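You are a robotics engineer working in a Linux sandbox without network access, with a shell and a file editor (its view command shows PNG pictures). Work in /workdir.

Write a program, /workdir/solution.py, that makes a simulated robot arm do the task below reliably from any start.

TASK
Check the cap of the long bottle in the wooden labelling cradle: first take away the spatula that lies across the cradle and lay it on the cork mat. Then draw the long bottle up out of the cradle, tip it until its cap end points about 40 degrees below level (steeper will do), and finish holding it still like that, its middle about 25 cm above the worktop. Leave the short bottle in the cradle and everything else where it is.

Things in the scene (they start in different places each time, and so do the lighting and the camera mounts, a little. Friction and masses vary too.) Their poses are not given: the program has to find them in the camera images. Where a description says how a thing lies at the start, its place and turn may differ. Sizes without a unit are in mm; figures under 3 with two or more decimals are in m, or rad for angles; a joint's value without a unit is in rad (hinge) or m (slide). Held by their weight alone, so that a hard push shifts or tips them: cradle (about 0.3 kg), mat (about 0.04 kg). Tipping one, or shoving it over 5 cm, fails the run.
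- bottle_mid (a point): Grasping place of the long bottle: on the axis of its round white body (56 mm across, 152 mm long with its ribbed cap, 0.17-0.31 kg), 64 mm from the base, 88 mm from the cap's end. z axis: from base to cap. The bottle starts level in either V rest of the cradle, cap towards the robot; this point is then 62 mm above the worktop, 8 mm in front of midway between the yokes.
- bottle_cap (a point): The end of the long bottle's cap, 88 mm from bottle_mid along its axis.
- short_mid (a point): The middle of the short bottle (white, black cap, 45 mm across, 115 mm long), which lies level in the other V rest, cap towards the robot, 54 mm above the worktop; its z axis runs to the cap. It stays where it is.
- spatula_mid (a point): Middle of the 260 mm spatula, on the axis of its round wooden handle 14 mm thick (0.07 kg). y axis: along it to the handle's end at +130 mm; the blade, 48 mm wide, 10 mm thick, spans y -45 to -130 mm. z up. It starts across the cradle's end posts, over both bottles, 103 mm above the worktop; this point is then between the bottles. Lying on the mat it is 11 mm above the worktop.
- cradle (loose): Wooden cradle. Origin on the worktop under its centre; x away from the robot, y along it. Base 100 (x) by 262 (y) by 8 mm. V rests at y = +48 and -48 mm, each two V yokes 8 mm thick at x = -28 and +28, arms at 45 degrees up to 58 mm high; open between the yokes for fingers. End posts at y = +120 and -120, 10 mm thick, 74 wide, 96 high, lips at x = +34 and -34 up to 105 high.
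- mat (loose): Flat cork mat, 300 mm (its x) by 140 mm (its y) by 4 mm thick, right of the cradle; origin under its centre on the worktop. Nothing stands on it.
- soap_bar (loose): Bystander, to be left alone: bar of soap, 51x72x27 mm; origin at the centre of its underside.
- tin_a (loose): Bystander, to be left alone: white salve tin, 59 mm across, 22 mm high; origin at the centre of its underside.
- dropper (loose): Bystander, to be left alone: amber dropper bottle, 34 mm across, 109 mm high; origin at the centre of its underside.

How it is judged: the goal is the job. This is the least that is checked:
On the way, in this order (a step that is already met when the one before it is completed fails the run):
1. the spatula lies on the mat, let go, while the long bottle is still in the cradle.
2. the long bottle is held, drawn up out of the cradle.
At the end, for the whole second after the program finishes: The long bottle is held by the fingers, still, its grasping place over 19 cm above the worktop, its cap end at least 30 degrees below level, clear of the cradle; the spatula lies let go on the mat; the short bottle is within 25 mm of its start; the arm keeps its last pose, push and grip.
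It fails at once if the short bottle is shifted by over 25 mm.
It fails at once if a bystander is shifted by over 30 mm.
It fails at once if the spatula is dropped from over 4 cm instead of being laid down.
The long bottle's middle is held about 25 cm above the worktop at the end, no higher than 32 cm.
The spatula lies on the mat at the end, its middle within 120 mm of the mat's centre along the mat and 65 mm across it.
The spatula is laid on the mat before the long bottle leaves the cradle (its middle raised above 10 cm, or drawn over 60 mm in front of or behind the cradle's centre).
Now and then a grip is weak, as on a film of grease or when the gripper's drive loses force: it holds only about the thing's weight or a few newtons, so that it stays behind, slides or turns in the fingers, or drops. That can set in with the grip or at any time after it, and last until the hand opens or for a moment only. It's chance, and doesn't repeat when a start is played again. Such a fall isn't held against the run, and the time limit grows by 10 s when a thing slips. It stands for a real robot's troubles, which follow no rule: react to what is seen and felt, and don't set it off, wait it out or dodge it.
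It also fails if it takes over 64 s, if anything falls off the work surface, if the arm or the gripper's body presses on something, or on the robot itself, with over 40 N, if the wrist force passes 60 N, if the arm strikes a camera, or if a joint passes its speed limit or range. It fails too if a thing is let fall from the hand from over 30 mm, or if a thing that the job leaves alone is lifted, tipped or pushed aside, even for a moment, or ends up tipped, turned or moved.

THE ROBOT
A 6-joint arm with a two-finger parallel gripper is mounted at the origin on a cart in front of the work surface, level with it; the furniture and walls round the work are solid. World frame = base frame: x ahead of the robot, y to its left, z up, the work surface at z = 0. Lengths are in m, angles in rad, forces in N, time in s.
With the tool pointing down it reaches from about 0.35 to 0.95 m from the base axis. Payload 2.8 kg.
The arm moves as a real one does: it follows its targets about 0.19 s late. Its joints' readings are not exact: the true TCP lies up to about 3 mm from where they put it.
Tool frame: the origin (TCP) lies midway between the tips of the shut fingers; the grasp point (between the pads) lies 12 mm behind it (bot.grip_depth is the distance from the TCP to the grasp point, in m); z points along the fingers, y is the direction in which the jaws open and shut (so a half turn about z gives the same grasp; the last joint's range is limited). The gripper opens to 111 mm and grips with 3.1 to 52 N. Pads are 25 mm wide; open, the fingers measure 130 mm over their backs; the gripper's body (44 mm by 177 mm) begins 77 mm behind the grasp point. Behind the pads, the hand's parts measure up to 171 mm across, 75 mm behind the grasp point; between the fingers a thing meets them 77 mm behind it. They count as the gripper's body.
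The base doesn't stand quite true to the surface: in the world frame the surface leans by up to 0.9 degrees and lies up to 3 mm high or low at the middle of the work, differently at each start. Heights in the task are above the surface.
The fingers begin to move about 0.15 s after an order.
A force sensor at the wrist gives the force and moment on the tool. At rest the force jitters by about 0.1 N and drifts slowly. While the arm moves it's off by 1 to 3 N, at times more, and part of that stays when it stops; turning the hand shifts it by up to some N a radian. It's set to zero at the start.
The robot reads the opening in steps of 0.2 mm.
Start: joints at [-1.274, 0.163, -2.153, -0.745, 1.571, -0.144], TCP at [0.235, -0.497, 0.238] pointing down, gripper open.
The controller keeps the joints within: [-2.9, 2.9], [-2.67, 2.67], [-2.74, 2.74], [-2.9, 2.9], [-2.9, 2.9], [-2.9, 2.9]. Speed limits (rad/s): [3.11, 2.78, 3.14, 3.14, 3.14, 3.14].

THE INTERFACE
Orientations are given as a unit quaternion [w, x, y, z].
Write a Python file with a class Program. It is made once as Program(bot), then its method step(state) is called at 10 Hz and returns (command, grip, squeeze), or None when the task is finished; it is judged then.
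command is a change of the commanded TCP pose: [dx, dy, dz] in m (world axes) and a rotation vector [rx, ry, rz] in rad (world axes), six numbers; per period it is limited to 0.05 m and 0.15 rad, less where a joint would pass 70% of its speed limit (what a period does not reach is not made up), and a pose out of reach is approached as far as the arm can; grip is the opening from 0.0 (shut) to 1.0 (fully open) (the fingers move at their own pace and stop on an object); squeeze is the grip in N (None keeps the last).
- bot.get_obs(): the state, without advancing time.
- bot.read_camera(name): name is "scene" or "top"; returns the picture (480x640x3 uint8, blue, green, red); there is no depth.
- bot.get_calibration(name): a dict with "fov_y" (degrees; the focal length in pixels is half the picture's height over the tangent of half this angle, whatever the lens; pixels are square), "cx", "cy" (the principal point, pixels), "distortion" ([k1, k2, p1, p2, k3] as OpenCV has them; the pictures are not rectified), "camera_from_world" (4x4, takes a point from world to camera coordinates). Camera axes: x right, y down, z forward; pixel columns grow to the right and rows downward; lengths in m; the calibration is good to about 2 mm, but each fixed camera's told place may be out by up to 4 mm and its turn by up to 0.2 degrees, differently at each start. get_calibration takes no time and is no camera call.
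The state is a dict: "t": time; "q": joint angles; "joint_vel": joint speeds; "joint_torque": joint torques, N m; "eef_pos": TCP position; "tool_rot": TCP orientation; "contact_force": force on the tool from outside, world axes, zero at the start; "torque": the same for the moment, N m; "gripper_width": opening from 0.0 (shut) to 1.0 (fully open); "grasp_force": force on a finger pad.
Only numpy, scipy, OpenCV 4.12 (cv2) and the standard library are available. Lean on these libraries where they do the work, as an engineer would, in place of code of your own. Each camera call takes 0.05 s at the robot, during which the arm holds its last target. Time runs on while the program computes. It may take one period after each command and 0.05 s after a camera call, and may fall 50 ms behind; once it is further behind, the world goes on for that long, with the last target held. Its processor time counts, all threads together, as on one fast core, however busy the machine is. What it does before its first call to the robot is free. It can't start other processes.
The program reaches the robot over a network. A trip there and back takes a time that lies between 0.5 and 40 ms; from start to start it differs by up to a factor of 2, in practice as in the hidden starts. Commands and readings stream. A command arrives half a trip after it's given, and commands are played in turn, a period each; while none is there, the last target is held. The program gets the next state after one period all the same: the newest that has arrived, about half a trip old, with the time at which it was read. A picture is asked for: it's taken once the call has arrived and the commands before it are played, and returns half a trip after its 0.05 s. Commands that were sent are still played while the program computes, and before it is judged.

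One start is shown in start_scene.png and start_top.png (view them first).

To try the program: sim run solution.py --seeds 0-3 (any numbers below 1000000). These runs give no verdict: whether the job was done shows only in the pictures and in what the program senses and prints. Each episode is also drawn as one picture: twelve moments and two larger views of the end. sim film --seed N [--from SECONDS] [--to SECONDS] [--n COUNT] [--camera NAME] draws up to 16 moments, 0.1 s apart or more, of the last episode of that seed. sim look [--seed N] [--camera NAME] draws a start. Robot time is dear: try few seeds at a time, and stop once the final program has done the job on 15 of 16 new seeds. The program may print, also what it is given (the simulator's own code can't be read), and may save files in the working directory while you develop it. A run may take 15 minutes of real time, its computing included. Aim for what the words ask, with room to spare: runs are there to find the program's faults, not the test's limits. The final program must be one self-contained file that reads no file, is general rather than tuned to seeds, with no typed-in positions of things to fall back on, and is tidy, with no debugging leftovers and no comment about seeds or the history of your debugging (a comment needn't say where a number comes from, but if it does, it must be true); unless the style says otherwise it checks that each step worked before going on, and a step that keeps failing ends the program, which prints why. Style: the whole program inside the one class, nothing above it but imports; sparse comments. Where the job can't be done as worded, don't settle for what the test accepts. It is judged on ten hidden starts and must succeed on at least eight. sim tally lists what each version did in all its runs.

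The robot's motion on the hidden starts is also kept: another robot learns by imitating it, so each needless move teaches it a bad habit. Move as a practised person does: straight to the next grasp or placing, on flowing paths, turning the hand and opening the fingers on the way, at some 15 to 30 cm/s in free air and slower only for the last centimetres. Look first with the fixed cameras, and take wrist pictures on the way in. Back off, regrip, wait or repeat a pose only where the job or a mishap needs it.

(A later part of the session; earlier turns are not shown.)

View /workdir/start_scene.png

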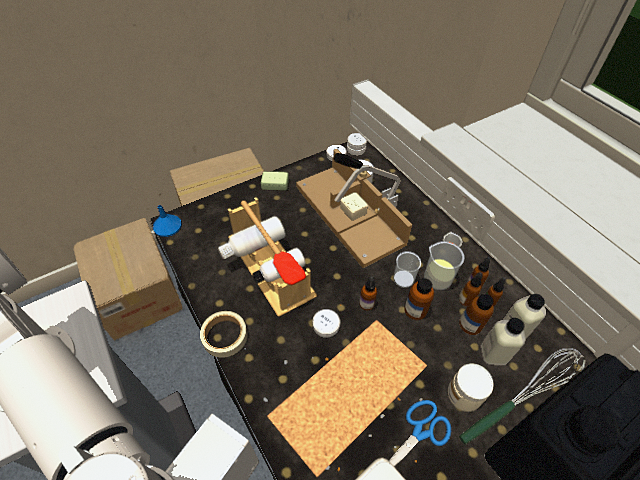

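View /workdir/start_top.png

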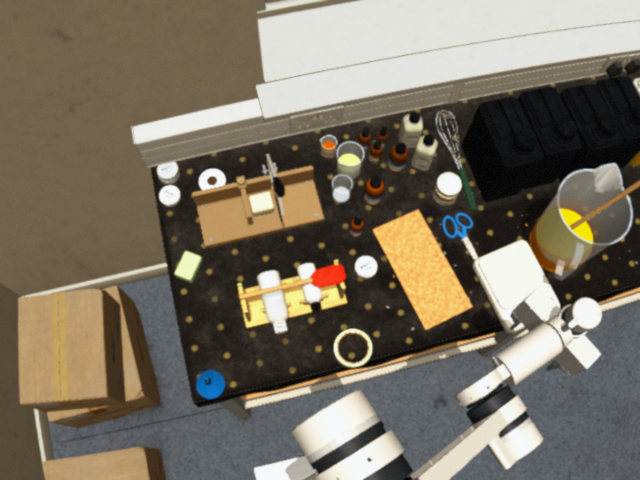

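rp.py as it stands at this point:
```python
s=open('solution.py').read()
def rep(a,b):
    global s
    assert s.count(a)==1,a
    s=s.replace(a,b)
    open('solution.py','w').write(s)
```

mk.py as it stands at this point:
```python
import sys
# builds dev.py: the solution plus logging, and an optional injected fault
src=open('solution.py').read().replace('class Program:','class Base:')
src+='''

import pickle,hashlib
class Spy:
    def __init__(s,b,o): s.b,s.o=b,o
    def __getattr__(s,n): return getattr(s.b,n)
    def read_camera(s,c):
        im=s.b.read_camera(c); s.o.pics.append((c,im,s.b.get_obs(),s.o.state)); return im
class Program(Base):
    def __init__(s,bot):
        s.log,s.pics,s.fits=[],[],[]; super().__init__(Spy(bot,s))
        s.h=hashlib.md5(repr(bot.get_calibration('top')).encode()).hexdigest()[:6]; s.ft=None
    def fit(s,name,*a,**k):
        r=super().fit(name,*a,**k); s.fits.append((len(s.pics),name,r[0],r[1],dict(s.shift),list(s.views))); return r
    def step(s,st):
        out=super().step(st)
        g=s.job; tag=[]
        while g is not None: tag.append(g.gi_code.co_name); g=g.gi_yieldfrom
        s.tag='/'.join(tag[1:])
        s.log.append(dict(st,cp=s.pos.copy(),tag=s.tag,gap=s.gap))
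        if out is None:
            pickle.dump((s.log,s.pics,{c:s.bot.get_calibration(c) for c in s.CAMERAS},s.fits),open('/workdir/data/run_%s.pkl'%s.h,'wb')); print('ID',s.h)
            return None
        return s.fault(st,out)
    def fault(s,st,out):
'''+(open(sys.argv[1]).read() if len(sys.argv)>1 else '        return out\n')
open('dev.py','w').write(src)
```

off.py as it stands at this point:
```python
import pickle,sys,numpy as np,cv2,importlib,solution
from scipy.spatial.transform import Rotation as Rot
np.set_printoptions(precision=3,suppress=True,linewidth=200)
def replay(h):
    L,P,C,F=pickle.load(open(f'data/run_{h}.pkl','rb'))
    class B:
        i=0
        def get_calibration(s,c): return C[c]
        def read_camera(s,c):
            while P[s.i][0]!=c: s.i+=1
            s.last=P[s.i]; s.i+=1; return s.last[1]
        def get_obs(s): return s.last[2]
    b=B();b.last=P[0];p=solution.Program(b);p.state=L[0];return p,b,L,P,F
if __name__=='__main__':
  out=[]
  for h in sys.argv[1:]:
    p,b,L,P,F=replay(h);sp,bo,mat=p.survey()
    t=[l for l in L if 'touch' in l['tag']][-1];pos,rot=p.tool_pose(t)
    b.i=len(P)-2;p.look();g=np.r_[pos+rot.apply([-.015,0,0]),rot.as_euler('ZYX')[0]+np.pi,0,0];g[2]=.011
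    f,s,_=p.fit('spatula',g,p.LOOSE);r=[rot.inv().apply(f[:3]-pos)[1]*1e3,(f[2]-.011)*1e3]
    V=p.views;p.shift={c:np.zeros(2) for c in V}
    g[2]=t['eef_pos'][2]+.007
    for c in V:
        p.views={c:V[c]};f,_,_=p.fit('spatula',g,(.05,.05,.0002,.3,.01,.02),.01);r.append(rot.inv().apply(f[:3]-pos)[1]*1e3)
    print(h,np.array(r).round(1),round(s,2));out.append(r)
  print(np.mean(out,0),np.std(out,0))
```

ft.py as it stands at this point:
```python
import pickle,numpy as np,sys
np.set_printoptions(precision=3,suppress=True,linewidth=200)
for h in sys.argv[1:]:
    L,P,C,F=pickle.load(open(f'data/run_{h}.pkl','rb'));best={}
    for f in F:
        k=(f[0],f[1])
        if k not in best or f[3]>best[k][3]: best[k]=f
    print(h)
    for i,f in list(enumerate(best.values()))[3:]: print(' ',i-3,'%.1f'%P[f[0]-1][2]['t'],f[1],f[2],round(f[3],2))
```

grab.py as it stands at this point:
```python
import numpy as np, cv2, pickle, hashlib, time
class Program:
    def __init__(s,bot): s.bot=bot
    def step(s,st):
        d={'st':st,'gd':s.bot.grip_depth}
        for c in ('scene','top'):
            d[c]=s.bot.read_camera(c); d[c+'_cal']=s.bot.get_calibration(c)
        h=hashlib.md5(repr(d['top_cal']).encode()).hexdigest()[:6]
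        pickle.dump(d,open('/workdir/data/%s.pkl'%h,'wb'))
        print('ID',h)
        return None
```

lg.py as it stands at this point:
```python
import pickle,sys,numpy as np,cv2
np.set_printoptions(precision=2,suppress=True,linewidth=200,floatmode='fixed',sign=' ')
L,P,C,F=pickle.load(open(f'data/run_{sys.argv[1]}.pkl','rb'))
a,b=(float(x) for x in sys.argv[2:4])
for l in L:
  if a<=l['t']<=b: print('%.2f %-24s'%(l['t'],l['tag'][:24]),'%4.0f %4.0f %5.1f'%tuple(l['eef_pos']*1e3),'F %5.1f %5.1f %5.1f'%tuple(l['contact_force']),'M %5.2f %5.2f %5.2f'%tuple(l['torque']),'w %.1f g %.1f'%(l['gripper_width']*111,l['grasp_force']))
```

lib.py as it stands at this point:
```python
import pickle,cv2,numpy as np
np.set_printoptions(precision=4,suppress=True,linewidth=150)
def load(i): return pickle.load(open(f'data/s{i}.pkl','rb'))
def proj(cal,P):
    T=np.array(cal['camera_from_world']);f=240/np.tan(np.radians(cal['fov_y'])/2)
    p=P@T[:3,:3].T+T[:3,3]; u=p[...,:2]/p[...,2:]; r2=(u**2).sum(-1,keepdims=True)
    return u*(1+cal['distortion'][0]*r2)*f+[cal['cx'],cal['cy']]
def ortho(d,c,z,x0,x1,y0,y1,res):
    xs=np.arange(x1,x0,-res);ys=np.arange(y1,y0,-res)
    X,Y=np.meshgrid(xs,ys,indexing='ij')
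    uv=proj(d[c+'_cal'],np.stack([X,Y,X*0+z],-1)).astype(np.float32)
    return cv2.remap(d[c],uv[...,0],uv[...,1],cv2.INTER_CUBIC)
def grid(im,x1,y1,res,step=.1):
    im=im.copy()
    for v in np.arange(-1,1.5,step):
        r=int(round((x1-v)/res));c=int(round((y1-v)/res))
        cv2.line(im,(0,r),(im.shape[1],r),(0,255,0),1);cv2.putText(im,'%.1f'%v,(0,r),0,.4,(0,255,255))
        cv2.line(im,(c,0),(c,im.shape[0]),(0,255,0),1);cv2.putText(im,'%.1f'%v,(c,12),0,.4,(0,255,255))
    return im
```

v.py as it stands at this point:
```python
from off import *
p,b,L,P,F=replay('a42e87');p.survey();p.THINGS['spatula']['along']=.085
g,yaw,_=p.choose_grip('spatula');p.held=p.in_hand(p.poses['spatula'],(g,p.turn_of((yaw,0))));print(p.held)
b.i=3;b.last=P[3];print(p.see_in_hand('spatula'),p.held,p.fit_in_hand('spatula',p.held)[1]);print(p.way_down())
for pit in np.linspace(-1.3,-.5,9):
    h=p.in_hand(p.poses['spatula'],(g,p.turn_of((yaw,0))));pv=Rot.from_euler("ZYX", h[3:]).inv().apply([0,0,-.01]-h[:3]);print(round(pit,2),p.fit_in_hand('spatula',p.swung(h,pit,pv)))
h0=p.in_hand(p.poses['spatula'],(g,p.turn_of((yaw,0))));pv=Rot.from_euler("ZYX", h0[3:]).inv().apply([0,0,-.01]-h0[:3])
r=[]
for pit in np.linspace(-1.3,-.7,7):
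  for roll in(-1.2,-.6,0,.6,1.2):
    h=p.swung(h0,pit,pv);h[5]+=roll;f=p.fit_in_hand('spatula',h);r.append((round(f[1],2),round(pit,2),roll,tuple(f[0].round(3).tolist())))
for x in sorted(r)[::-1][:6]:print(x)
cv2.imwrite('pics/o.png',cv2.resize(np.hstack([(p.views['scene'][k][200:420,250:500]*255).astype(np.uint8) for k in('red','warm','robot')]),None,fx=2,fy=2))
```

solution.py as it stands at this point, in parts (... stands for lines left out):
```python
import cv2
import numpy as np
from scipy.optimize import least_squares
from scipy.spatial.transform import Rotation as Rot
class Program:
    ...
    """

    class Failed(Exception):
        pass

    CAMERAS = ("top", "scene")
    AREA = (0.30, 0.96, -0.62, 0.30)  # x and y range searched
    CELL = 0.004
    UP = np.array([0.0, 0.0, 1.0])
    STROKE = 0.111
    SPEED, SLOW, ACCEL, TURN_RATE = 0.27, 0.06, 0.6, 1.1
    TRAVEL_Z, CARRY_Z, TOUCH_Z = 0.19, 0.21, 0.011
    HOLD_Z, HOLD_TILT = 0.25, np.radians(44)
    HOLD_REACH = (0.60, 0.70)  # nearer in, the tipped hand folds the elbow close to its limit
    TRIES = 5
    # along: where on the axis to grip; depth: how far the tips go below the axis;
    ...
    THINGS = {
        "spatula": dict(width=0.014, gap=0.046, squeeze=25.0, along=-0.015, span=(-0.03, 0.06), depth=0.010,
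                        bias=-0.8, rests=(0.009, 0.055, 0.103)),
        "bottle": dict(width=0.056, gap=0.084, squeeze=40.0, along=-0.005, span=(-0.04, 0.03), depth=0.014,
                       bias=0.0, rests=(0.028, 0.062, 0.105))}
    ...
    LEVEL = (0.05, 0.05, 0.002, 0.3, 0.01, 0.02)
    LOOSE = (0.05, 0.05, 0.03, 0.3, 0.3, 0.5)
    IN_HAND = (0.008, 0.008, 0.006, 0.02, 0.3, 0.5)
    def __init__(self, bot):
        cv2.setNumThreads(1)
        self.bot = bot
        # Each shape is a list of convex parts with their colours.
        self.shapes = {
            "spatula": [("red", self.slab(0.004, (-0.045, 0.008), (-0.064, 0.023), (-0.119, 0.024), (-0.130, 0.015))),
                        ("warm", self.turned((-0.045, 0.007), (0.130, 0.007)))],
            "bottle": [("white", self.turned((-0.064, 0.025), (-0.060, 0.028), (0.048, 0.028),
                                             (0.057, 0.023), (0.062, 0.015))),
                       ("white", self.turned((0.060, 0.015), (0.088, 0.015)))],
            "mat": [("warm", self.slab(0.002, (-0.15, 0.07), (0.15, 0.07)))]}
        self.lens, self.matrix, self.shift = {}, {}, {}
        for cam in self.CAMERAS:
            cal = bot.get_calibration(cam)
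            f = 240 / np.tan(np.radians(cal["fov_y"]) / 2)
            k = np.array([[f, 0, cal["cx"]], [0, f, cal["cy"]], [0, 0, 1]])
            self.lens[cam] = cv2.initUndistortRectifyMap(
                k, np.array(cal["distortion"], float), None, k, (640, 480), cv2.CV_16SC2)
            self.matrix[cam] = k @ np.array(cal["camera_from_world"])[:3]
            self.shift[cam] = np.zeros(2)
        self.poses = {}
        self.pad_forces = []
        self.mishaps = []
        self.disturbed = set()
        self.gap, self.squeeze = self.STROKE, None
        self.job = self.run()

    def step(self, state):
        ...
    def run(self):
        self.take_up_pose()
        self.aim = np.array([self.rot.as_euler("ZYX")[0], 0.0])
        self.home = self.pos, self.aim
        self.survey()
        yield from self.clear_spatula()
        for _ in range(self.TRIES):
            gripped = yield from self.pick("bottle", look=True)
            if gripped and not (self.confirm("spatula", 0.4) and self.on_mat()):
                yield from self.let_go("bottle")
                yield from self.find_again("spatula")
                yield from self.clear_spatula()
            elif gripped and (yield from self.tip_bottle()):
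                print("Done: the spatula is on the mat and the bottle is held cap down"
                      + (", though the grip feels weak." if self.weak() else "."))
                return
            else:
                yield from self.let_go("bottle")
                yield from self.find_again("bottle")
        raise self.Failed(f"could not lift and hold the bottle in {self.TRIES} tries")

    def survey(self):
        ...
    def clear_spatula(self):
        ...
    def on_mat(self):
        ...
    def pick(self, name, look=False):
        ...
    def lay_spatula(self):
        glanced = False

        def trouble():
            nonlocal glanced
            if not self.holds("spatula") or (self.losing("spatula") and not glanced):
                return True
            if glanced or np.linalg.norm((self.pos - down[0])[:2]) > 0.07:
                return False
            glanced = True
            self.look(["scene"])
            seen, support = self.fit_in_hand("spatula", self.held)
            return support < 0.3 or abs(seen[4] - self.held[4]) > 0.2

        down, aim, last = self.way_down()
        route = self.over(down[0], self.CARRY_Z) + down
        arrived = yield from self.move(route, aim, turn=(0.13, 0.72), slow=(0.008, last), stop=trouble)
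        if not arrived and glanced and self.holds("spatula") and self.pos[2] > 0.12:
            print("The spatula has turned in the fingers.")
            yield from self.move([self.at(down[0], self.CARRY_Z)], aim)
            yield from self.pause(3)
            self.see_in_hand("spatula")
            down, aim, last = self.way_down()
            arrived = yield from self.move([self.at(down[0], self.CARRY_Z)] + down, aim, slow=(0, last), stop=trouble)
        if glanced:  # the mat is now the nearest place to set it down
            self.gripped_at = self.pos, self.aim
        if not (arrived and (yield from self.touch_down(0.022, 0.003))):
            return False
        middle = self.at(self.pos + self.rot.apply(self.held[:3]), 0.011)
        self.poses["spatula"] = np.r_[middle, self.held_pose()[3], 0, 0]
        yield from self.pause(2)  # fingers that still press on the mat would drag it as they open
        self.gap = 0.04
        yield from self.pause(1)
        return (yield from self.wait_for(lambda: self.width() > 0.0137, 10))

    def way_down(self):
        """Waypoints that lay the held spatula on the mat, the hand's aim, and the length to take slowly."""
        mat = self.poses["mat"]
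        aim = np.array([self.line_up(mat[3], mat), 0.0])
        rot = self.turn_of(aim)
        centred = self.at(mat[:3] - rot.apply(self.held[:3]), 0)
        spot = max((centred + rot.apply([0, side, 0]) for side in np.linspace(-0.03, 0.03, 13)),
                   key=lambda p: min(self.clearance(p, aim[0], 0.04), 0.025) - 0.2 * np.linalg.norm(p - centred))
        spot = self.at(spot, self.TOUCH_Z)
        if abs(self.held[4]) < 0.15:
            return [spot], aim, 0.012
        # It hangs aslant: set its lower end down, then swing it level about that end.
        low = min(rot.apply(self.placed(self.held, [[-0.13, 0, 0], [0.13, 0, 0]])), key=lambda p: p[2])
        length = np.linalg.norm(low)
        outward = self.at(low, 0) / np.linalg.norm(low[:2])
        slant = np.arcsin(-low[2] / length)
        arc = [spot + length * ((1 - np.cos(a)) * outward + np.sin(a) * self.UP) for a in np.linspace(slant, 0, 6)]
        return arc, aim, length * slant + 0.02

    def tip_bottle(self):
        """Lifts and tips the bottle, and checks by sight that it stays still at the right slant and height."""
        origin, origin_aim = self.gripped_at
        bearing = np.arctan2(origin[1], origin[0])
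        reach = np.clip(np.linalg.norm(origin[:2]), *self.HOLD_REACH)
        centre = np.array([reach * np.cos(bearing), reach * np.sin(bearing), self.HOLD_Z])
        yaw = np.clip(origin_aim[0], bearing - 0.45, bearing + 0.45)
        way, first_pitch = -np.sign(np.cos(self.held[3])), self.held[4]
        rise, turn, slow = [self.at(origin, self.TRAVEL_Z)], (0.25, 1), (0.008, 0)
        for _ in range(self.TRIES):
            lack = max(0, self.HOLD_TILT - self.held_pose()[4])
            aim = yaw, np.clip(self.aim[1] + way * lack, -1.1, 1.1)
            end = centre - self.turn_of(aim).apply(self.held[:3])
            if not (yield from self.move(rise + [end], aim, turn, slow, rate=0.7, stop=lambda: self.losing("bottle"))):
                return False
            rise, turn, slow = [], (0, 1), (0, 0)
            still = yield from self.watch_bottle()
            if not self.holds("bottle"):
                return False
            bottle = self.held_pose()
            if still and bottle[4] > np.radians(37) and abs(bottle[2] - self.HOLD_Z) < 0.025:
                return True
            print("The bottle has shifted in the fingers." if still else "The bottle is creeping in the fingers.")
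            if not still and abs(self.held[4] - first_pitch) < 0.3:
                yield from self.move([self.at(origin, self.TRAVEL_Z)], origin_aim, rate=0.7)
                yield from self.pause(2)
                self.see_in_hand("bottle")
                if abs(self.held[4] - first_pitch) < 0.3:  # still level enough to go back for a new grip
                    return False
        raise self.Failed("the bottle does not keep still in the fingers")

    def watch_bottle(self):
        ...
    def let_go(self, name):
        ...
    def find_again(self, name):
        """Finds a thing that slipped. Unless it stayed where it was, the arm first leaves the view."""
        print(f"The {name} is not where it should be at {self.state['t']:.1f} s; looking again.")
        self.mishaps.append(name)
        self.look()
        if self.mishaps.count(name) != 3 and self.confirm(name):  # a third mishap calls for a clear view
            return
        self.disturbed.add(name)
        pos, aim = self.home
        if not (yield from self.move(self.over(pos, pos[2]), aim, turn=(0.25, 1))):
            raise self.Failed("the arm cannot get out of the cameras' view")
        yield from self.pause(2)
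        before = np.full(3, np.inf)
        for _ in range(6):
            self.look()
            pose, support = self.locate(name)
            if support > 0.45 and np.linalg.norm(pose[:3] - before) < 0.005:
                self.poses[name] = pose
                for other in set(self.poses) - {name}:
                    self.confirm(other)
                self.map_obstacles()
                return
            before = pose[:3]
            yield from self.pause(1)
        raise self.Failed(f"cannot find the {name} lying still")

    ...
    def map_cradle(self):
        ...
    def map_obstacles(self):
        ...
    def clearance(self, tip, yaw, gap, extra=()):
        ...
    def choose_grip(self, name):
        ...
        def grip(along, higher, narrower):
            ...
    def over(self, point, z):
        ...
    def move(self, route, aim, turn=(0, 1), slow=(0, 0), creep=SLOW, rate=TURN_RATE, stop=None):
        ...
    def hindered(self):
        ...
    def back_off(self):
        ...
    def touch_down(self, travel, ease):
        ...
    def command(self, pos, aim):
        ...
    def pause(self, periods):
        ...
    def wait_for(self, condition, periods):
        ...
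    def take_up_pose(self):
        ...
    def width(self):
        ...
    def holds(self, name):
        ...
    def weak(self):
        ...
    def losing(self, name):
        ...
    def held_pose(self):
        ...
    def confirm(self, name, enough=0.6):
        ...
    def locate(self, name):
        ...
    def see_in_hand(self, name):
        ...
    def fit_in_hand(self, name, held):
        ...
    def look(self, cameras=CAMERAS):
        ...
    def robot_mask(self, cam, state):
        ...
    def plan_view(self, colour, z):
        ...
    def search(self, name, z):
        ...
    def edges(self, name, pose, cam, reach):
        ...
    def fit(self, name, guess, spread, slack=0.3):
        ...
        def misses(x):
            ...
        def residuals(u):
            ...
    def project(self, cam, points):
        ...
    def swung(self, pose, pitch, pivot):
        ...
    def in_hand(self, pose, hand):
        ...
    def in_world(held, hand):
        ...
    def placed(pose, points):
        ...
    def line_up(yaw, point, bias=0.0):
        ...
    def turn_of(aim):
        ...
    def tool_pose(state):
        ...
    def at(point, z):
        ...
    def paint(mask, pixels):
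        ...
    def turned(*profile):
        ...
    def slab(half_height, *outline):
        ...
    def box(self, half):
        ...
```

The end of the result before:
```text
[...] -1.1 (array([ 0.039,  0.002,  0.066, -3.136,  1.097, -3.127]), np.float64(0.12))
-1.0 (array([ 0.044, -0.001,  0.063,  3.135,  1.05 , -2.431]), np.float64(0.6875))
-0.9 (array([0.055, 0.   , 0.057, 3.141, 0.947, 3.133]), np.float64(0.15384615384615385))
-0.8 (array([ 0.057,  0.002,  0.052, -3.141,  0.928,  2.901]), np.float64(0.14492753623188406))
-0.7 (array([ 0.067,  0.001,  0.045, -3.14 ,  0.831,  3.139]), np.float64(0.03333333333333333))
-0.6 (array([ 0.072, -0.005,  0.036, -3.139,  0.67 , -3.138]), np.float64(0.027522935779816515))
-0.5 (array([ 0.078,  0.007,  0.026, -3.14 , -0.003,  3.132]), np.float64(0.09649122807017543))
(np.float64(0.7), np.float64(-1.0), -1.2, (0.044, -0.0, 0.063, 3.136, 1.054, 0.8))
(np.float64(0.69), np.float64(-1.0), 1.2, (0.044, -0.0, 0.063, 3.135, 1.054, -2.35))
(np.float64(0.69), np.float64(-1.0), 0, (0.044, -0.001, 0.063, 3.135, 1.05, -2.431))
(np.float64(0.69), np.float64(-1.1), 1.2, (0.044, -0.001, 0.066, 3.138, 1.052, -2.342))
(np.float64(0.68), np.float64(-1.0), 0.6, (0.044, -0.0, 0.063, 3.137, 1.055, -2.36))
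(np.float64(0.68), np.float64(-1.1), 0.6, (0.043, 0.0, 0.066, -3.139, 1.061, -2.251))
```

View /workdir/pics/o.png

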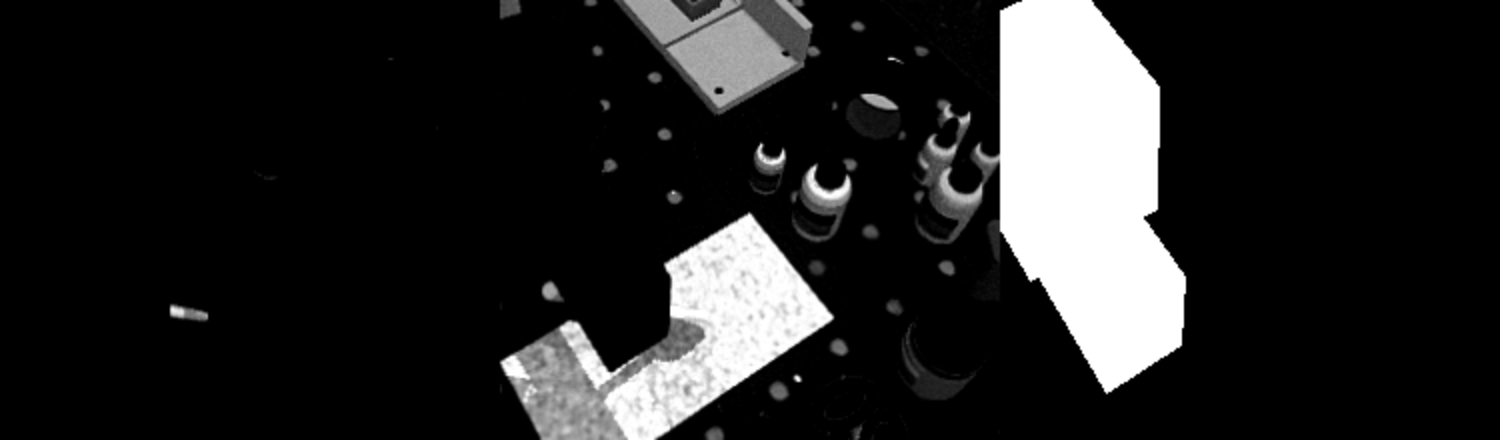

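```bash
cd /workdir; python3 - <<'E'
from rp import rep
rep('''        if not arrived and glanced and self.holds("spatula") and self.pos[2] > 0.12:
''','''        if not arrived and glanced and self.holds("spatula") and self.pos[2] > 0.025:
''')
rep('''            self.see_in_hand("spatula")
            down, aim, last = self.way_down()
            arrived = yield from self.move([self.at(down[0], self.CARRY_Z)] + down, aim, slow=(0, last), stop=trouble)
        if glanced:  # the mat is now the nearest place to set it down
''','''            seen = self.see_in_hand("spatula")
            down, aim, last = self.way_down()
            arrived = yield from self.move([self.at(down[0], self.CARRY_Z)] + down, aim,
                                           slow=(0, last if seen else 0.14), stop=trouble)
            if self.holds("spatula") and self.pos[2] > 0.025:
                raise self.Failed("something keeps the spatula from reaching the mat")
        if glanced:  # no going back to the cradle from here
''')
E
python3 mk.py f2.txt; sim run dev.py --seeds 4 | grep -v drawn; sim film --seed 4 --from 7 --to 15 --n 12; python3 mk.py; sim run dev.py --seeds 26-29 | grep -v drawn | tee out.txt
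cat > mv.py <<'E'
from off import *
for h in sys.argv[1:]:
    p,b,L,P,F=replay(h);p.survey();fr,o,_=p.cradle;bo=p.poses['bottle']
    p.shapes['short']=[('white',p.turned((-.057,.02),(-.054,.0225),(.03,.0225),(.039,.014)))]
    g=np.r_[2*(o+fr.apply([.004,0,0]))-bo[:3],bo[3:]];g[2]=.054
    p.views={'scene':p.views['scene']};sp=(.02,.02,.0001,.1,.001,.001)
    a,sa,_=p.fit('short',g,sp);m0=p.fit('mat',p.poses['mat'],sp)[0]
    b.i=len(P)-1;b.last=P[-1];p.look(['scene']);c,sc,_=p.fit('short',a,sp);m1=p.fit('mat',m0,sp)[0]
    print(h,'short mm',(c-a)[:2]*1e3,'deg %.1f'%np.degrees(c[3]-a[3]),'%.2f %.2f'%(sa,sc),'mat mm',(m1-m0)[:2]*1e3,'deg %.1f'%np.degrees(m1[3]-m0[3]))
E
ids=$(awk '/ID/{print $2}' out.txt); python3 ft.py a42e87 $ids; python3 mv.py a42e87 $ids 949796 8f9b00 aee780 295c50 11d6ea 136ca1
```

View /workdir/pics/part_3_4.png

```text
seed 4: ran (32.97 s, 2.71 s of it while the program computed)
  peaks (forces smoothed over 0.04 s; joint_speed as a share of its limit): {'wrist_N': 22.93, 'joint_speed': 0.48}
  printed:
    The spatula has turned in the fingers.
    The spatula is not where it should be at 18.7 s; looking again.
    Done: the spatula is on the mat and the bottle is held cap down.
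    ID a42e87
1 run
picture: /workdir/pics/part_3_4.png
seed 26: ran (16.8 s, 0.35 s of it while the program computed)
  peaks (forces smoothed over 0.04 s; joint_speed as a share of its limit): {'wrist_N': 13.65, 'joint_speed': 0.43}
  printed:
    Done: the spatula is on the mat and the bottle is held cap down.
    ID 8bd87b
seed 27: ran (17.05 s, 0.3 s of it while the program computed)
  peaks (forces smoothed over 0.04 s; joint_speed as a share of its limit): {'wrist_N': 16.7, 'joint_speed': 0.43}
  printed:
    Done: the spatula is on the mat and the bottle is held cap down.
    ID 9f98ad
seed 28: ran (17.7 s, 0.34 s of it while the program computed)
  peaks (forces smoothed over 0.04 s; joint_speed as a share of its limit): {'wrist_N': 12.26, 'joint_speed': 0.43}
  printed:
    Done: the spatula is on the mat and the bottle is held cap down.
    ID b6d3ad
seed 29: ran (16.13 s, 0.35 s of it while the program computed)
  peaks (forces smoothed over 0.04 s; joint_speed as a share of its limit): {'wrist_N': 18.14, 'joint_speed': 0.44}
  printed:
    Done: the spatula is on the mat and the bottle is held cap down.
    ID dd6b89
4 run
a42e87
  0 7.1 spatula [ 0.546 -0.245  0.22   2.903 -0.221 -0.403] 0.07
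  1 8.3 spatula [ 0.486 -0.336  0.151  3.141 -0.96   0.676] 0.79
  2 17.9 spatula [ 0.54  -0.386  0.01  -2.724 -0.    -0.   ] 0.24
  3 18.9 spatula [ 0.54  -0.292  0.01  -3.583 -0.002  0.001] 0.21
  4 22.7 spatula [ 0.564 -0.34   0.009  3.135 -0.027  0.213] 0.87
  5 23.8 spatula [ 0.564 -0.34   0.01   3.137 -0.031  0.223] 0.87
  6 23.8 bottle [ 0.544  0.045  0.062  2.967 -0.003  0.007] 0.93
  7 23.8 mat [ 0.52  -0.339  0.002  3.122  0.005  0.011] 0.9
  8 28.5 spatula [ 0.563 -0.34   0.008  3.133 -0.006  0.003] 0.86
  9 31.0 bottle [ 0.596  0.051  0.252  2.965  0.786 -0.007] 0.84
  10 31.5 bottle [ 0.597  0.052  0.252  2.968  0.786 -0.038] 0.82
8bd87b
  0 6.2 spatula [ 0.563 -0.243  0.219  2.811 -0.007  0.138] 0.66
  1 12.3 spatula [ 0.566 -0.352  0.011 -3.107 -0.004  0.002] 0.75
  2 14.9 bottle [ 0.598  0.011  0.247 -2.947  0.789 -0.042] 0.87
  3 15.4 bottle [ 0.599  0.011  0.248 -2.947  0.793 -0.015] 0.88
9f98ad
  0 6.5 spatula [ 0.554 -0.184  0.218  2.858 -0.009  0.149] 0.82
  1 12.5 spatula [ 0.555 -0.289  0.01  -3.002 -0.005  0.003] 0.78
  2 15.1 bottle [0.594 0.08  0.244 3.079 0.8   0.051] 0.87
  3 15.6 bottle [0.595 0.08  0.245 3.078 0.804 0.015] 0.86
b6d3ad
  0 7.1 spatula [ 0.576 -0.203  0.223  3.037  0.002  0.114] 0.65
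  1 13.2 spatula [ 0.591 -0.315  0.009 -2.953 -0.007  0.001] 0.82
  2 15.8 bottle [ 0.584  0.143  0.247  3.008  0.797 -0.031] 0.84
  3 16.3 bottle [0.585 0.144 0.247 3.01  0.795 0.071] 0.84
dd6b89
  0 6.2 spatula [ 0.558 -0.21   0.221  2.872 -0.005  0.157] 0.76
  1 11.7 spatula [ 0.588 -0.32   0.009 -3.051 -0.006  0.002] 0.75
  2 14.2 bottle [ 0.599 -0.046  0.245 -3.05   0.791  0.025] 0.87
  3 14.7 bottle [ 0.599 -0.047  0.243 -3.058  0.797 -0.011] 0.86
a42e87 short mm [2.009 8.308] deg 0.8 0.53 0.83 mat mm [ 0.081 -0.068] deg 0.1
8bd87b short mm [-0.723  4.964] deg 0.6 0.50 0.75 mat mm [-0.092 -0.027] deg 0.0
9f98ad short mm [1.174 4.285] deg 0.5 0.57 0.82 mat mm [ 1.42  -0.941] deg -0.1
b6d3ad short mm [2.264 9.185] deg 1.0 0.53 0.82 mat mm [ 0.986 -0.799] deg -0.0
dd6b89 short mm [-0.777  2.508] deg 0.2 0.75 0.83 mat mm [ 1.194 -0.882] deg -0.0
949796 short mm [0.642 4.903] deg 1.0 0.57 0.77 mat mm [ 1.157 -1.196] deg -0.0
8f9b00 short mm [0.03  8.311] deg 0.8 0.75 0.83 mat mm [ 1.169 -1.138] deg -0.0
aee780 short mm [-3.796 26.688] deg 3.3 0.63 0.72 mat mm [ 0.925 -0.748] deg -0.0
295c50 short mm [0.046 1.755] deg -0.4 0.75 0.76 mat mm [ 0.937 -0.862] deg 0.0
11d6ea short mm [2.681 5.814] deg 1.5 0.53 0.78 mat mm [ 1.439 -1.125] deg -0.1
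136ca1 short mm [-0.531  5.15 ] deg 0.1 0.75 0.83 mat mm [ 1.199 -0.384] deg -0.1
```

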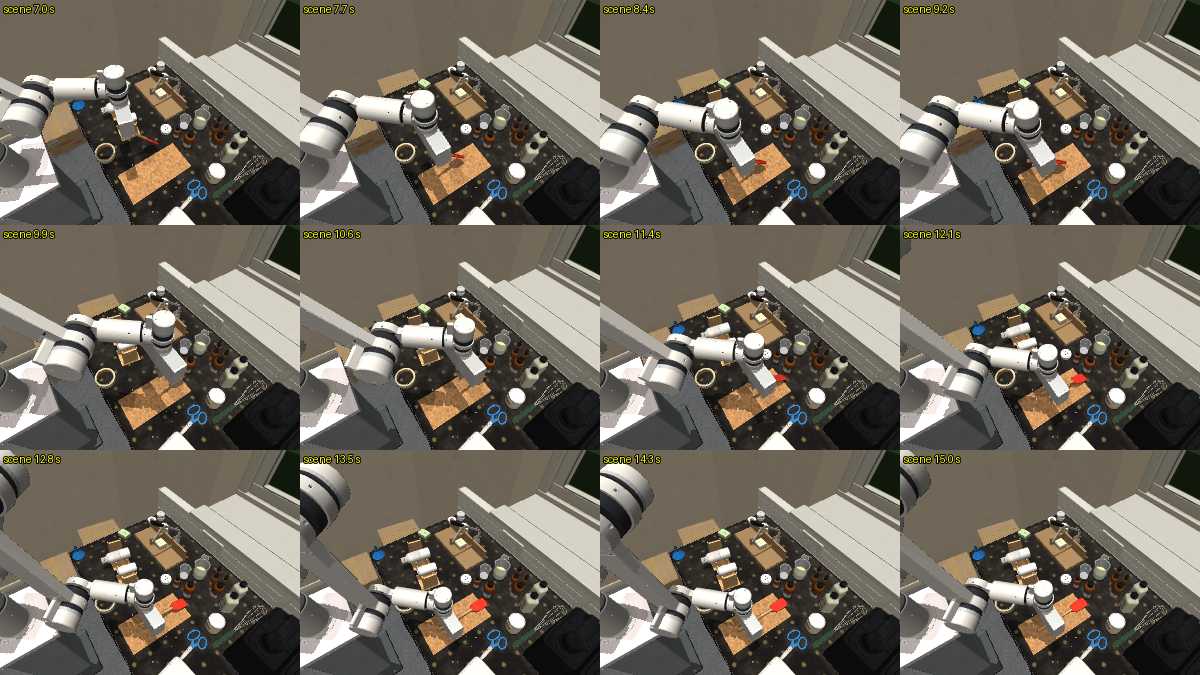

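```bash
cd /workdir; cat > bias.py <<'E'
from off import *
out=[]
for h in '8bd87b 9f98ad b6d3ad dd6b89 949796 8f9b00 295c50 11d6ea 136ca1 5a55bc 81c209 788951 bca439 226248 6b694f 8d1d51 ae07a6 47e0da 59bc5f fdcd7e'.split():
    try: p,b,L,P,F=replay(h)
    except Exception as e: continue
    p.survey();fr,o,_=p.cradle;bo=p.poses['bottle'];V=p.views;sh=p.shift
    p.shapes['short']=[('white',p.turned((-.057,.02),(-.054,.0225),(.03,.0225),(.039,.014)))]
    g=np.r_[2*(o+fr.apply([.004,0,0]))-bo[:3],bo[3:]];g[2]=.054
    sp=(.02,.02,.0001,.1,.001,.001)
    t=[l for l in L if l['tag'].startswith('tip_b')][0];pos,rot=p.tool_pose(t);Y=-rot.apply([0,1,0])
    p.shift={c:np.zeros(2) for c in V};r=[]
    for c in V:
        p.views={c:V[c]};r.append((p.fit('bottle',np.r_[bo[:2],.062,bo[3:]],sp,.01)[0][:3]-pos)@Y)
    p.shift=sh;p.views={'scene':V['scene']};a=p.fit('short',g,sp)[0]
    b.i=len(P)-2;b.last=P[-2];p.look();V2=p.views;p.views={'scene':V2['scene']};c=p.fit('short',a,sp)[0];d=(c-a)[:3]@Y
    # laid spatula vs TCP
    t=[l for l in L if 'touch' in l['tag'] and 'lay' in l['tag']][-1];tp,tr=p.tool_pose(t);Y2=-tr.apply([0,1,0])
    g=np.r_[tp+tr.apply([-.015,0,0]),tr.as_euler('ZYX')[0]+np.pi,0,0];g[2]=.011
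    p.views=V2;f=p.fit('spatula',g,p.LEVEL)[0];lay=(p.placed(f,[-.085,0,0])-tp)@Y2
    p.shift={c:np.zeros(2) for c in V};r2=[]
    for k in V:
        p.views={k:V2[k]};f=p.fit('spatula',g,(.02,.02,.0001,.01,.001,.001),.01)[0];r2.append((p.placed(f,[-.085,0,0])-tp)@Y2)
    row=np.r_[d,r[0]+d,r[1]+d,lay,r2,tp[2]]*1e3;out.append(row);print(h,row.round(1))
out=np.array(out);print('shove, top err, scene err, laid joint, laid top, laid scene, touch z');print(out.mean(0),out.std(0));print(np.corrcoef(out.T)[0])
E
python3 bias.py
```

```text
8bd87b [5.  5.1 3.  6.2 5.3 5.3 3. ]
9f98ad [ 4.3  1.4  6.8  1.9 -0.9  2.9  3.1]
b6d3ad [9.4 9.  7.9 5.2 5.4 4.1 5.5]
dd6b89 [ 2.6  4.5 -0.6  1.7  5.1 -1.5  7.4]
949796 [ 4.8  3.   4.3  1.7 -0.4  1.5  3.7]
8f9b00 [ 8.3  5.8 10.1 -0.  -4.   2.7  7.2]
295c50 [ 1.7  1.8 -1.  -0.   0.3 -2.6  5.7]
11d6ea [ 6.3  7.1  1.9  3.1  6.5 -0.8  3.4]
136ca1 [ 5.1  6.9 -0.1  3.7  7.5  0.8  0.6]
5a55bc [ 2.5  3.3 -0.7 -0.5 -0.  -1.9  5.7]
81c209 [5.  6.1 3.6 6.4 7.8 5.4 3.9]
788951 [ 2.   2.8 -0.5  1.5  6.  -2.5 -2.1]
bca439 [ 0.4 -3.4  5.5 -2.4 -6.8  0.2  7.4]
226248 [3.7 2.6 4.4 4.7 5.4 3.7 1.1]
6b694f [-1.3 -3.6 -0.5 -1.7 -5.2 -0.9  5.6]
8d1d51 [8.1 5.7 9.8 3.3 3.2 3.7 7. ]
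ae07a6 [3.3 1.9 5.3 1.7 4.3 0.4 4.5]
47e0da [3.1 1.7 2.9 1.5 1.4 0.5 1.5]
59bc5f [ 2.9 -0.2  6.9 -2.2 -4.1 -1.1  5.6]
fdcd7e [ 5.6  2.7  9.3  0.1 -0.4  2.8  4.3]
shove, top err, scene err, laid joint, laid top, laid scene, touch z
[4.154 3.214 3.927 1.785 1.819 1.139 4.191] [2.572 3.156 3.655 2.535 4.348 2.496 2.452]
[1.    0.837 0.635 0.564 0.382 0.635 0.068]
```

```bash
cd /workdir; python3 - <<'E'
from rp import rep
rep('''    CELL = 0.004
''','''    CELL = 0.004
    SIGHT_OFFSET = (0.0015, 0.004, 0.0)  # hand-eye correction: where things appear, less where the arm finds them
''')
rep('''np.array(cal["camera_from_world"])[:3]
''','''np.array(cal["camera_from_world"])[:3]
            self.matrix[cam][:, 3] += self.matrix[cam][:, :3] @ self.SIGHT_OFFSET
''')
rep('''        if self.mishaps.count(name) != 3 and self.confirm(name):  # a third mishap calls for a clear view
            return
''','''        gripped = self.poses[name]
        if self.mishaps.count(name) != 3 and self.confirm(name):  # a third mishap calls for a clear view
            if np.linalg.norm(self.poses[name][:3] - gripped[:3]) < 0.012:
                self.poses[name] = gripped  # the fingers centred it there; a new line would shove it again
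            return
''')
rep('self.pos + self.rot.apply(self.held[:3]), 0.011)','self.pos + self.rot.apply(self.level_offset()), 0.011)')
rep('mat[:3] - rot.apply(self.held[:3]), 0)','mat[:3] - rot.apply(self.level_offset()), 0)')
rep('''    def tip_bottle(self):''','''    def level_offset(self):
        """Where the spatula's middle is in the hand once it lies level."""
        x, _, z = self.held[:3]
        return [np.copysign(np.hypot(x, z + self.THINGS["spatula"]["depth"]), x), 0, 0]

    def tip_bottle(self):''')
E
cat > f3.txt <<'E'
        if s.h=='aee780':
            s.n=getattr(s,'n',0)
            if 'tip_bottle' in s.tag and s.ft is None and s.n<2: s.ft=st['t']; s.n+=1; print('FAULT',st['t'])
            if s.ft is not None:
                if out[1]>0: s.ft=None
                else: return out[0],out[1],3.1
        return out
E
python3 mk.py f3.txt; sim run dev.py --seeds 23,24,28,30,31,32 | grep -v drawn | tee out.txt; ids=$(awk '/ID/{print $2}' out.txt); python3 ft.py $ids; python3 mv.py $ids
```

```text
seed 23: ran (16.57 s, 0.36 s of it while the program computed)
  peaks (forces smoothed over 0.04 s; joint_speed as a share of its limit): {'wrist_N': 19.78, 'joint_speed': 0.44}
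  printed:
    Done: the spatula is on the mat and the bottle is held cap down.
    ID 8f9b00
seed 24: ran (22.63 s, 0.35 s of it while the program computed)
  peaks (forces smoothed over 0.04 s; joint_speed as a share of its limit): {'wrist_N': 14.86, 'joint_speed': 0.44}
  printed:
    FAULT 12.9333
    The bottle is not where it should be at 14.7 s; looking again.
    FAULT 15.75
    The bottle is not where it should be at 17.1 s; looking again.
    Done: the spatula is on the mat and the bottle is held cap down.
    ID aee780
seed 28: ran (17.62 s, 0.37 s of it while the program computed)
  peaks (forces smoothed over 0.04 s; joint_speed as a share of its limit): {'wrist_N': 12.13, 'joint_speed': 0.43}
  printed:
    Done: the spatula is on the mat and the bottle is held cap down.
    ID b6d3ad
seed 30: ran (16.57 s, 0.33 s of it while the program computed)
  peaks (forces smoothed over 0.04 s; joint_speed as a share of its limit): {'wrist_N': 20.2, 'joint_speed': 0.44}
  printed:
    Done: the spatula is on the mat and the bottle is held cap down.
    ID 9c5297
seed 31: stopped at 3.17 s: the arm or the gripper's body pressed on something with over 40 N (gripper body/arm wrist3 on soap_cutter_c0) (3.17 s, 0.34 s of it while the program computed)
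  peaks (forces smoothed over 0.04 s; joint_speed as a share of its limit): {'wrist_N': 77.08, 'joint_speed': 0.33}
seed 32: ran (22.12 s, 0.33 s of it while the program computed)
  peaks (forces smoothed over 0.04 s; joint_speed as a share of its limit): {'wrist_N': 19.82, 'joint_speed': 0.44}
  printed:
    The spatula is not where it should be at 5.2 s; looking again.
    The hand is hindered at 15.5 s; backing off.
    The bottle is not where it should be at 16.6 s; looking again.
    Done: the spatula is on the mat and the bottle is held cap down.
    ID bd61e1
6 run
8f9b00
  0 6.8 spatula [ 0.533 -0.195  0.217  3.07   0.02   0.089] 0.64
  1 12.1 spatula [ 0.545 -0.292  0.011 -2.955 -0.002  0.003] 0.78
  2 14.7 bottle [0.596 0.029 0.25  3.049 0.792 0.025] 0.88
  3 15.2 bottle [0.597 0.029 0.25  3.046 0.789 0.048] 0.87
aee780
  0 6.6 spatula [ 0.597 -0.259  0.223  2.848  0.035  0.107] 0.51
  1 12.6 spatula [ 0.599 -0.358  0.009  3.1   -0.008  0.004] 0.59
  2 14.9 bottle [ 0.613 -0.034  0.06   3.16   0.001  0.001] 0.79
  3 15.4 spatula [ 0.6   -0.358  0.007  3.108 -0.016  0.008] 0.68
  4 17.3 bottle [ 0.615 -0.035  0.06   3.154  0.001  0.001] 0.82
  5 18.2 spatula [ 0.601 -0.357  0.006  3.094 -0.022  0.011] 0.75
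  6 20.7 bottle [ 0.615 -0.034  0.247  3.117  0.779 -0.066] 0.81
  7 21.2 bottle [ 0.616 -0.035  0.248  3.115  0.783 -0.097] 0.81
b6d3ad
  0 7.0 spatula [ 0.572 -0.208  0.221  3.049 -0.031  0.206] 0.65
  1 13.2 spatula [ 0.584 -0.324  0.009 -2.949 -0.007  0.001] 0.83
  2 15.7 bottle [0.584 0.136 0.247 3.009 0.789 0.095] 0.82
  3 16.2 bottle [0.585 0.136 0.248 3.008 0.795 0.454] 0.81
9c5297
  0 6.4 spatula [ 0.536 -0.164  0.215  2.992  0.001  0.111] 0.8
  1 12.1 spatula [ 0.564 -0.279  0.011 -2.926 -0.003  0.002] 0.85
  2 14.7 bottle [ 0.602  0.002  0.25  -2.894  0.788 -0.003] 0.88
  3 15.1 bottle [ 0.602  0.001  0.249 -2.897  0.788 -0.003] 0.88
bd61e1
  0 5.4 spatula [ 0.509 -0.004  0.1    1.507  0.003  0.008] 0.86
  1 9.0 spatula [ 0.513 -0.247  0.222  2.683 -0.016  0.147] 0.81
  2 14.7 spatula [ 0.518 -0.364  0.009  2.997 -0.007  0.003] 0.62
  3 16.8 bottle [ 0.505 -0.048  0.06   3.072  0.004  0.001] 0.85
  4 17.6 spatula [ 0.519 -0.364  0.007  3.003 -0.013  0.005] 0.7
  5 20.2 bottle [ 0.595 -0.058  0.252  3.037  0.792  0.352] 0.85
  6 20.7 bottle [ 0.595 -0.058  0.25   3.038  0.79   0.37 ] 0.85
8f9b00 short mm [-0.309 -0.828] deg -0.1 0.75 0.83 mat mm [ 1.135 -1.115] deg 0.0
aee780 short mm [-0.126  2.971] deg 0.7 0.62 0.74 mat mm [ 0.92  -0.692] deg 0.0
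b6d3ad short mm [1.319 4.805] deg 1.1 0.53 0.83 mat mm [ 1.03  -0.766] deg -0.0
9c5297 short mm [-0.195 -4.155] deg 0.6 0.70 0.78 mat mm [-0.016 -0.024] deg 0.0
bd61e1 short mm [-0.409  1.941] deg 0.4 0.68 0.80 mat mm [ 1.019 -1.004] deg -0.0
```

```bash
cd /workdir; sim run grab.py --seeds 31,33-55 > out.txt; awk '/^seed/{s=$2; sub(":","",s)} /ID/{print "mv data/"$2".pkl data/s"s".pkl"}' out.txt | sh; python3 lg.py bd61e1 14.2 15.9; cat > sv.py <<'E'
from lib import *
import solution,glob,re,time
from off import replay
from scipy.spatial.transform import Rotation as Rot
class B:
    def __init__(s,d): s.d=d
    def get_calibration(s,c): return s.d[c+'_cal']
    def read_camera(s,c): return s.d[c]
    def get_obs(s): return s.d['st']
def allp():
    for i in sorted(int(re.findall(r'\d+',f)[0]) for f in glob.glob('data/s*.pkl')): yield i,solution.Program(B(load(i)))
    for h in '5a55bc 3ebc68 81c209 788951 bca439 226248 11d6ea 136ca1 6b694f 8d1d51 949796 8f9b00 aee780 295c50 8bd87b 9f98ad b6d3ad dd6b89 9c5297 bd61e1'.split(): yield h,replay(h)[0]
if __name__=='__main__':
  for i,p in allp():
    t=time.process_time()
    try: p.survey()
    except Exception as e: print(i,e);continue
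    t=time.process_time()-t
    sp,bo,m=(p.poses[k] for k in('spatula','bottle','mat'))
    print(i,'%.2f %.2f %.2f'%tuple(p.fit(n,p.poses[n],p.LEVEL)[1] for n in p.poses),sp[[0,1,3]].round(2),(Rot.from_euler('z',-bo[3]).apply(sp[:3]-bo[:3])*1e3).round(),'%.0f'%np.degrees(sp[3]-bo[3]),m[:2].round(2),'%.2f %.2f'%(m[3],t))
E
OMP_NUM_THREADS=1 python3 sv.py; python3 -c "
from lib import *
d=load(31);cv2.imwrite('pics/o.png',np.hstack([d['top'],d['scene']]))"
```

View /workdir/pics/o.png

```text
14.26 pick/move                 510  -58  67.4 F  -0.2  -0.8   0.1 M  0.00 -0.00 -0.01 w 84.0 g 0.0
14.36 pick/pause                511  -58  61.4 F   0.4  -0.4   0.2 M -0.00 -0.01  0.01 w 84.0 g 0.0
14.46 pick/pause                511  -56  54.5 F  -0.1  -0.3  -0.1 M -0.01 -0.01 -0.00 w 84.0 g 0.0
14.56 pick/wait_for/pause       510  -54  49.2 F   0.8  -0.1  -0.1 M  0.00  0.01 -0.00 w 84.0 g 0.0
14.84 pick/wait_for/pause       510  -53  47.9 F   0.4   0.2  -0.2 M -0.01 -0.01  0.01 w 65.7 g 0.0
14.94 tip_bottle/move           511  -53  48.0 F   0.8   0.3  -0.3 M  0.07 -0.10 -0.04 w 55.0 g 40.0
15.04 tip_bottle/move           511  -53  47.8 F  -2.6   0.4   8.6 M  0.18  0.53 -0.16 w 55.0 g 40.0
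15.14 tip_bottle/move           511  -53  47.8 F   0.2  -0.4   0.6 M -0.12  0.05 -0.04 w 55.3 g 14.3
15.24 tip_bottle/move           510  -53  47.9 F   0.4   0.4   0.3 M  0.03 -0.10 -0.05 w 55.3 g 9.3
15.34 let_go/move               508  -53  51.9 F   0.4  -0.7  -2.3 M -0.30  0.03  0.01 w 55.3 g 9.3
15.44 let_go/move               509  -53  63.3 F   1.7  -3.4   1.4 M -0.27  0.02 -0.02 w 53.9 g 9.2
15.54 let_go/move/back_off      512  -53  77.6 F  -0.1   5.5  11.3 M  1.09 -0.10 -0.02 w 41.1 g 10.0
15.64 let_go/move/back_off      514  -54  84.3 F   0.3   1.5  20.6 M  0.59  0.03 -0.00 w 25.0 g 11.6
15.74 let_go/move/back_off/pau  513  -54  82.6 F   0.2  -3.5  15.3 M -0.74  0.08 -0.00 w 30.5 g 8.7
15.84 let_go/move/back_off/pau  513  -54  76.2 F  -1.2   1.6  12.3 M  0.34 -0.06 -0.06 w 43.6 g 8.0
0 0.89 0.90 0.91 [ 0.55 -0.    1.46] [-10.  53.  40.] -92 [ 0.57 -0.3 ] 3.29 0.39
1 0.87 0.75 0.91 [0.54 0.03 1.86] [-7. 49. 41.] -89 [ 0.51 -0.38] 6.19 0.38
2 0.82 0.88 0.90 [ 0.51 -0.01  1.39] [-7. 53. 42.] -90 [ 0.53 -0.31] 0.02 0.37
3 0.82 0.75 0.90 [ 0.5  -0.02  1.84] [ -3. -48.  41.] -90 [ 0.59 -0.33] 3.42 0.40
4 0.91 0.88 0.91 [ 0.54 -0.01  1.41] [-11.  48.  41.] -89 [ 0.52 -0.34] 3.12 0.36
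5 0.83 0.80 0.89 [0.52 0.02 1.67] [-7. 51. 40.] -89 [ 0.57 -0.36] 3.40 0.36
6 0.85 0.81 0.91 [0.5  0.05 1.79] [ -2. -50.  41.] -88 [ 0.59 -0.29] 3.51 0.35
7 0.84 0.79 0.90 [0.53 0.04 1.56] [ -4. -45.  42.] -90 [ 0.57 -0.33] 3.34 0.39
8 0.88 0.67 0.91 [0.59 0.08 1.62] [ -1. -46.  42.] -91 [ 0.54 -0.33] 3.07 0.39
9 0.81 0.72 0.91 [ 0.55 -0.01  1.88] [ -5. -46.  40.] -89 [ 0.56 -0.34] 0.07 0.36
10 0.86 0.82 0.91 [0.53 0.01 1.53] [-10. -47.  40.] -89 [ 0.55 -0.32] 0.05 0.38
11 0.85 0.89 0.91 [ 0.51 -0.02  1.27] [-5. 49. 42.] -91 [ 0.52 -0.36] 3.24 0.40
31 0.72 0.73 0.91 [ 0.61 -0.02  1.48] [ -6. -50.  42.] -92 [ 0.54 -0.33] 6.10 0.38
33 0.87 0.90 0.91 [0.56 0.02 1.32] [-5. 51. 41.] -91 [ 0.52 -0.32] 3.06 0.42
34 0.85 0.81 0.91 [0.55 0.04 1.6 ] [-9. 48. 41.] -92 [ 0.55 -0.33] 3.07 0.45
35 0.88 0.79 0.91 [0.52 0.06 1.85] [-7. 52. 42.] -91 [ 0.5 -0.3] 0.05 0.42
36 0.84 0.79 0.91 [ 0.58 -0.    1.44] [ -5. -48.  39.] -88 [ 0.54 -0.35] 6.11 0.44
37 0.78 0.85 0.91 [0.55 0.03 1.91] [-9. 46. 44.] -91 [ 0.59 -0.35] 3.25 0.42
38 0.85 0.86 0.91 [ 0.53 -0.02  1.71] [-1. 51. 43.] -90 [ 0.52 -0.34] 3.10 0.45
39 0.84 0.82 0.90 [0.59 0.   1.39] [ -9. -48.  42.] -91 [ 0.55 -0.34] 0.05 0.43
40 cannot see the bottle
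41 0.88 0.84 0.91 [0.54 0.01 1.8 ] [-8. 46. 42.] -90 [ 0.52 -0.36] 3.26 0.38
42 0.86 0.87 0.91 [ 0.56 -0.03  1.72] [-4. 47. 41.] -89 [ 0.53 -0.37] 3.25 0.40
43 0.86 0.74 0.91 [ 0.5  -0.03  2.03] [ -9. -51.  40.] -90 [ 0.54 -0.34] 3.51 0.40
44 0.87 0.80 0.91 [ 0.59 -0.05  1.84] [-9. 48. 42.] -88 [ 0.56 -0.36] 3.11 0.40
45 0.82 0.86 0.91 [ 0.53 -0.03  1.82] [-8. 45. 38.] -90 [ 0.52 -0.37] 3.24 0.39
46 0.85 0.79 0.90 [ 0.54 -0.07  1.94] [ -9. -49.  40.] -91 [ 0.61 -0.38] 3.43 0.40
47 0.86 0.82 0.91 [0.55 0.03 1.43] [ -9. -49.  42.] -89 [ 0.54 -0.36] 3.34 0.37
48 0.69 0.67 0.90 [ 0.53 -0.02  1.77] [  1. -46.  42.] -90 [ 0.55 -0.37] 3.30 0.37
49 0.82 0.78 0.91 [0.59 0.02 1.66] [-10. -48.  40.] -90 [ 0.58 -0.36] 3.25 0.37
50 0.82 0.87 0.90 [0.52 0.05 1.87] [-11.  50.  42.] -92 [ 0.52 -0.33] 6.18 0.36
51 0.88 0.83 0.91 [0.51 0.04 1.53] [-10.  47.  43.] -89 [ 0.51 -0.3 ] 3.38 0.39
52 0.90 0.91 0.89 [ 0.54 -0.01  1.25] [-11.  49.  41.] -91 [ 0.5  -0.36] 0.08 0.38
53 0.87 0.86 0.91 [0.51 0.01 1.84] [-4. 49. 40.] -89 [ 0.52 -0.34] 6.16 0.38
54 0.84 0.82 0.90 [ 0.52 -0.02  1.59] [ -6. -49.  41.] -91 [ 0.51 -0.35] 3.05 0.37
55 0.78 0.78 0.90 [0.51 0.04 1.63] [ -4. -48.  42.] -90 [ 0.58 -0.34] 3.52 0.38
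5a55bc 0.85 0.81 0.91 [0.55 0.04 1.45] [ -0. -48.  42.] -91 [ 0.58 -0.36] 0.01 0.39
3ebc68 0.85 0.89 0.91 [0.61 0.03 1.36] [-5. 47. 41.] -90 [ 0.54 -0.35] 0.03 0.37
81c209 0.91 0.83 0.91 [0.51 0.04 2.13] [ -8. -45.  42.] -89 [ 0.58 -0.29] 3.61 0.36
788951 0.89 0.79 0.90 [0.53 0.05 1.34] [-10. -50.  40.] -89 [ 0.52 -0.34] 0.04 0.33
bca439 0.78 0.75 0.91 [ 0.53 -0.03  1.72] [ -2. -50.  40.] -89 [ 0.6  -0.35] 3.34 0.36
226248 0.84 0.69 0.89 [ 0.56 -0.05  1.82] [ -1. -48.  41.] -88 [ 0.6  -0.35] 3.29 0.36
11d6ea 0.91 0.89 0.91 [0.57 0.03 1.32] [-4. 48. 41.] -89 [ 0.53 -0.33] 0.01 0.38
136ca1 0.87 0.81 0.90 [0.53 0.02 1.46] [-11. -47.  42.] -90 [ 0.57 -0.37] 3.34 0.38
6b694f 0.89 0.90 0.88 [ 0.52 -0.03  1.56] [-8. 49. 41.] -91 [ 0.52 -0.35] 3.09 0.40
8d1d51 0.84 0.81 0.91 [0.57 0.04 1.46] [ -4. -49.  41.] -91 [ 0.6  -0.34] 3.44 0.38
949796 0.84 0.83 0.89 [ 0.53 -0.05  1.65] [-7. 51. 41.] -91 [ 0.52 -0.37] -0.04 0.38
8f9b00 0.86 0.77 0.91 [0.53 0.07 1.48] [ -5. -46.  42.] -90 [ 0.54 -0.29] 3.32 0.38
aee780 0.81 0.77 0.91 [0.62 0.01 1.51] [ -7. -47.  41.] -92 [ 0.6  -0.34] 3.08 0.39
295c50 0.80 0.79 0.91 [ 0.59 -0.06  1.39] [ -9. -51.  41.] -89 [ 0.55 -0.35] 6.10 0.37
8bd87b 0.88 0.86 0.90 [ 0.57 -0.05  1.76] [-5. 49. 42.] -90 [ 0.56 -0.36] 0.02 0.39
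9f98ad 0.86 0.89 0.90 [0.56 0.02 1.53] [-4. 52. 40.] -89 [ 0.55 -0.29] 3.27 0.37
b6d3ad 0.79 0.89 0.91 [0.56 0.08 1.4 ] [-5. 47. 41.] -92 [ 0.58 -0.33] 3.32 0.37
dd6b89 0.87 0.82 0.91 [0.51 0.   1.69] [ -9. -49.  42.] -88 [ 0.58 -0.33] 3.24 0.39
9c5297 0.80 0.81 0.91 [0.5  0.05 1.81] [ -3. -50.  41.] -90 [ 0.57 -0.27] 3.34 0.35
bd61e1 0.89 0.81 0.91 [ 0.51 -0.01  1.49] [ -5. -48.  41.] -89 [ 0.51 -0.36] 6.15 0.35
```

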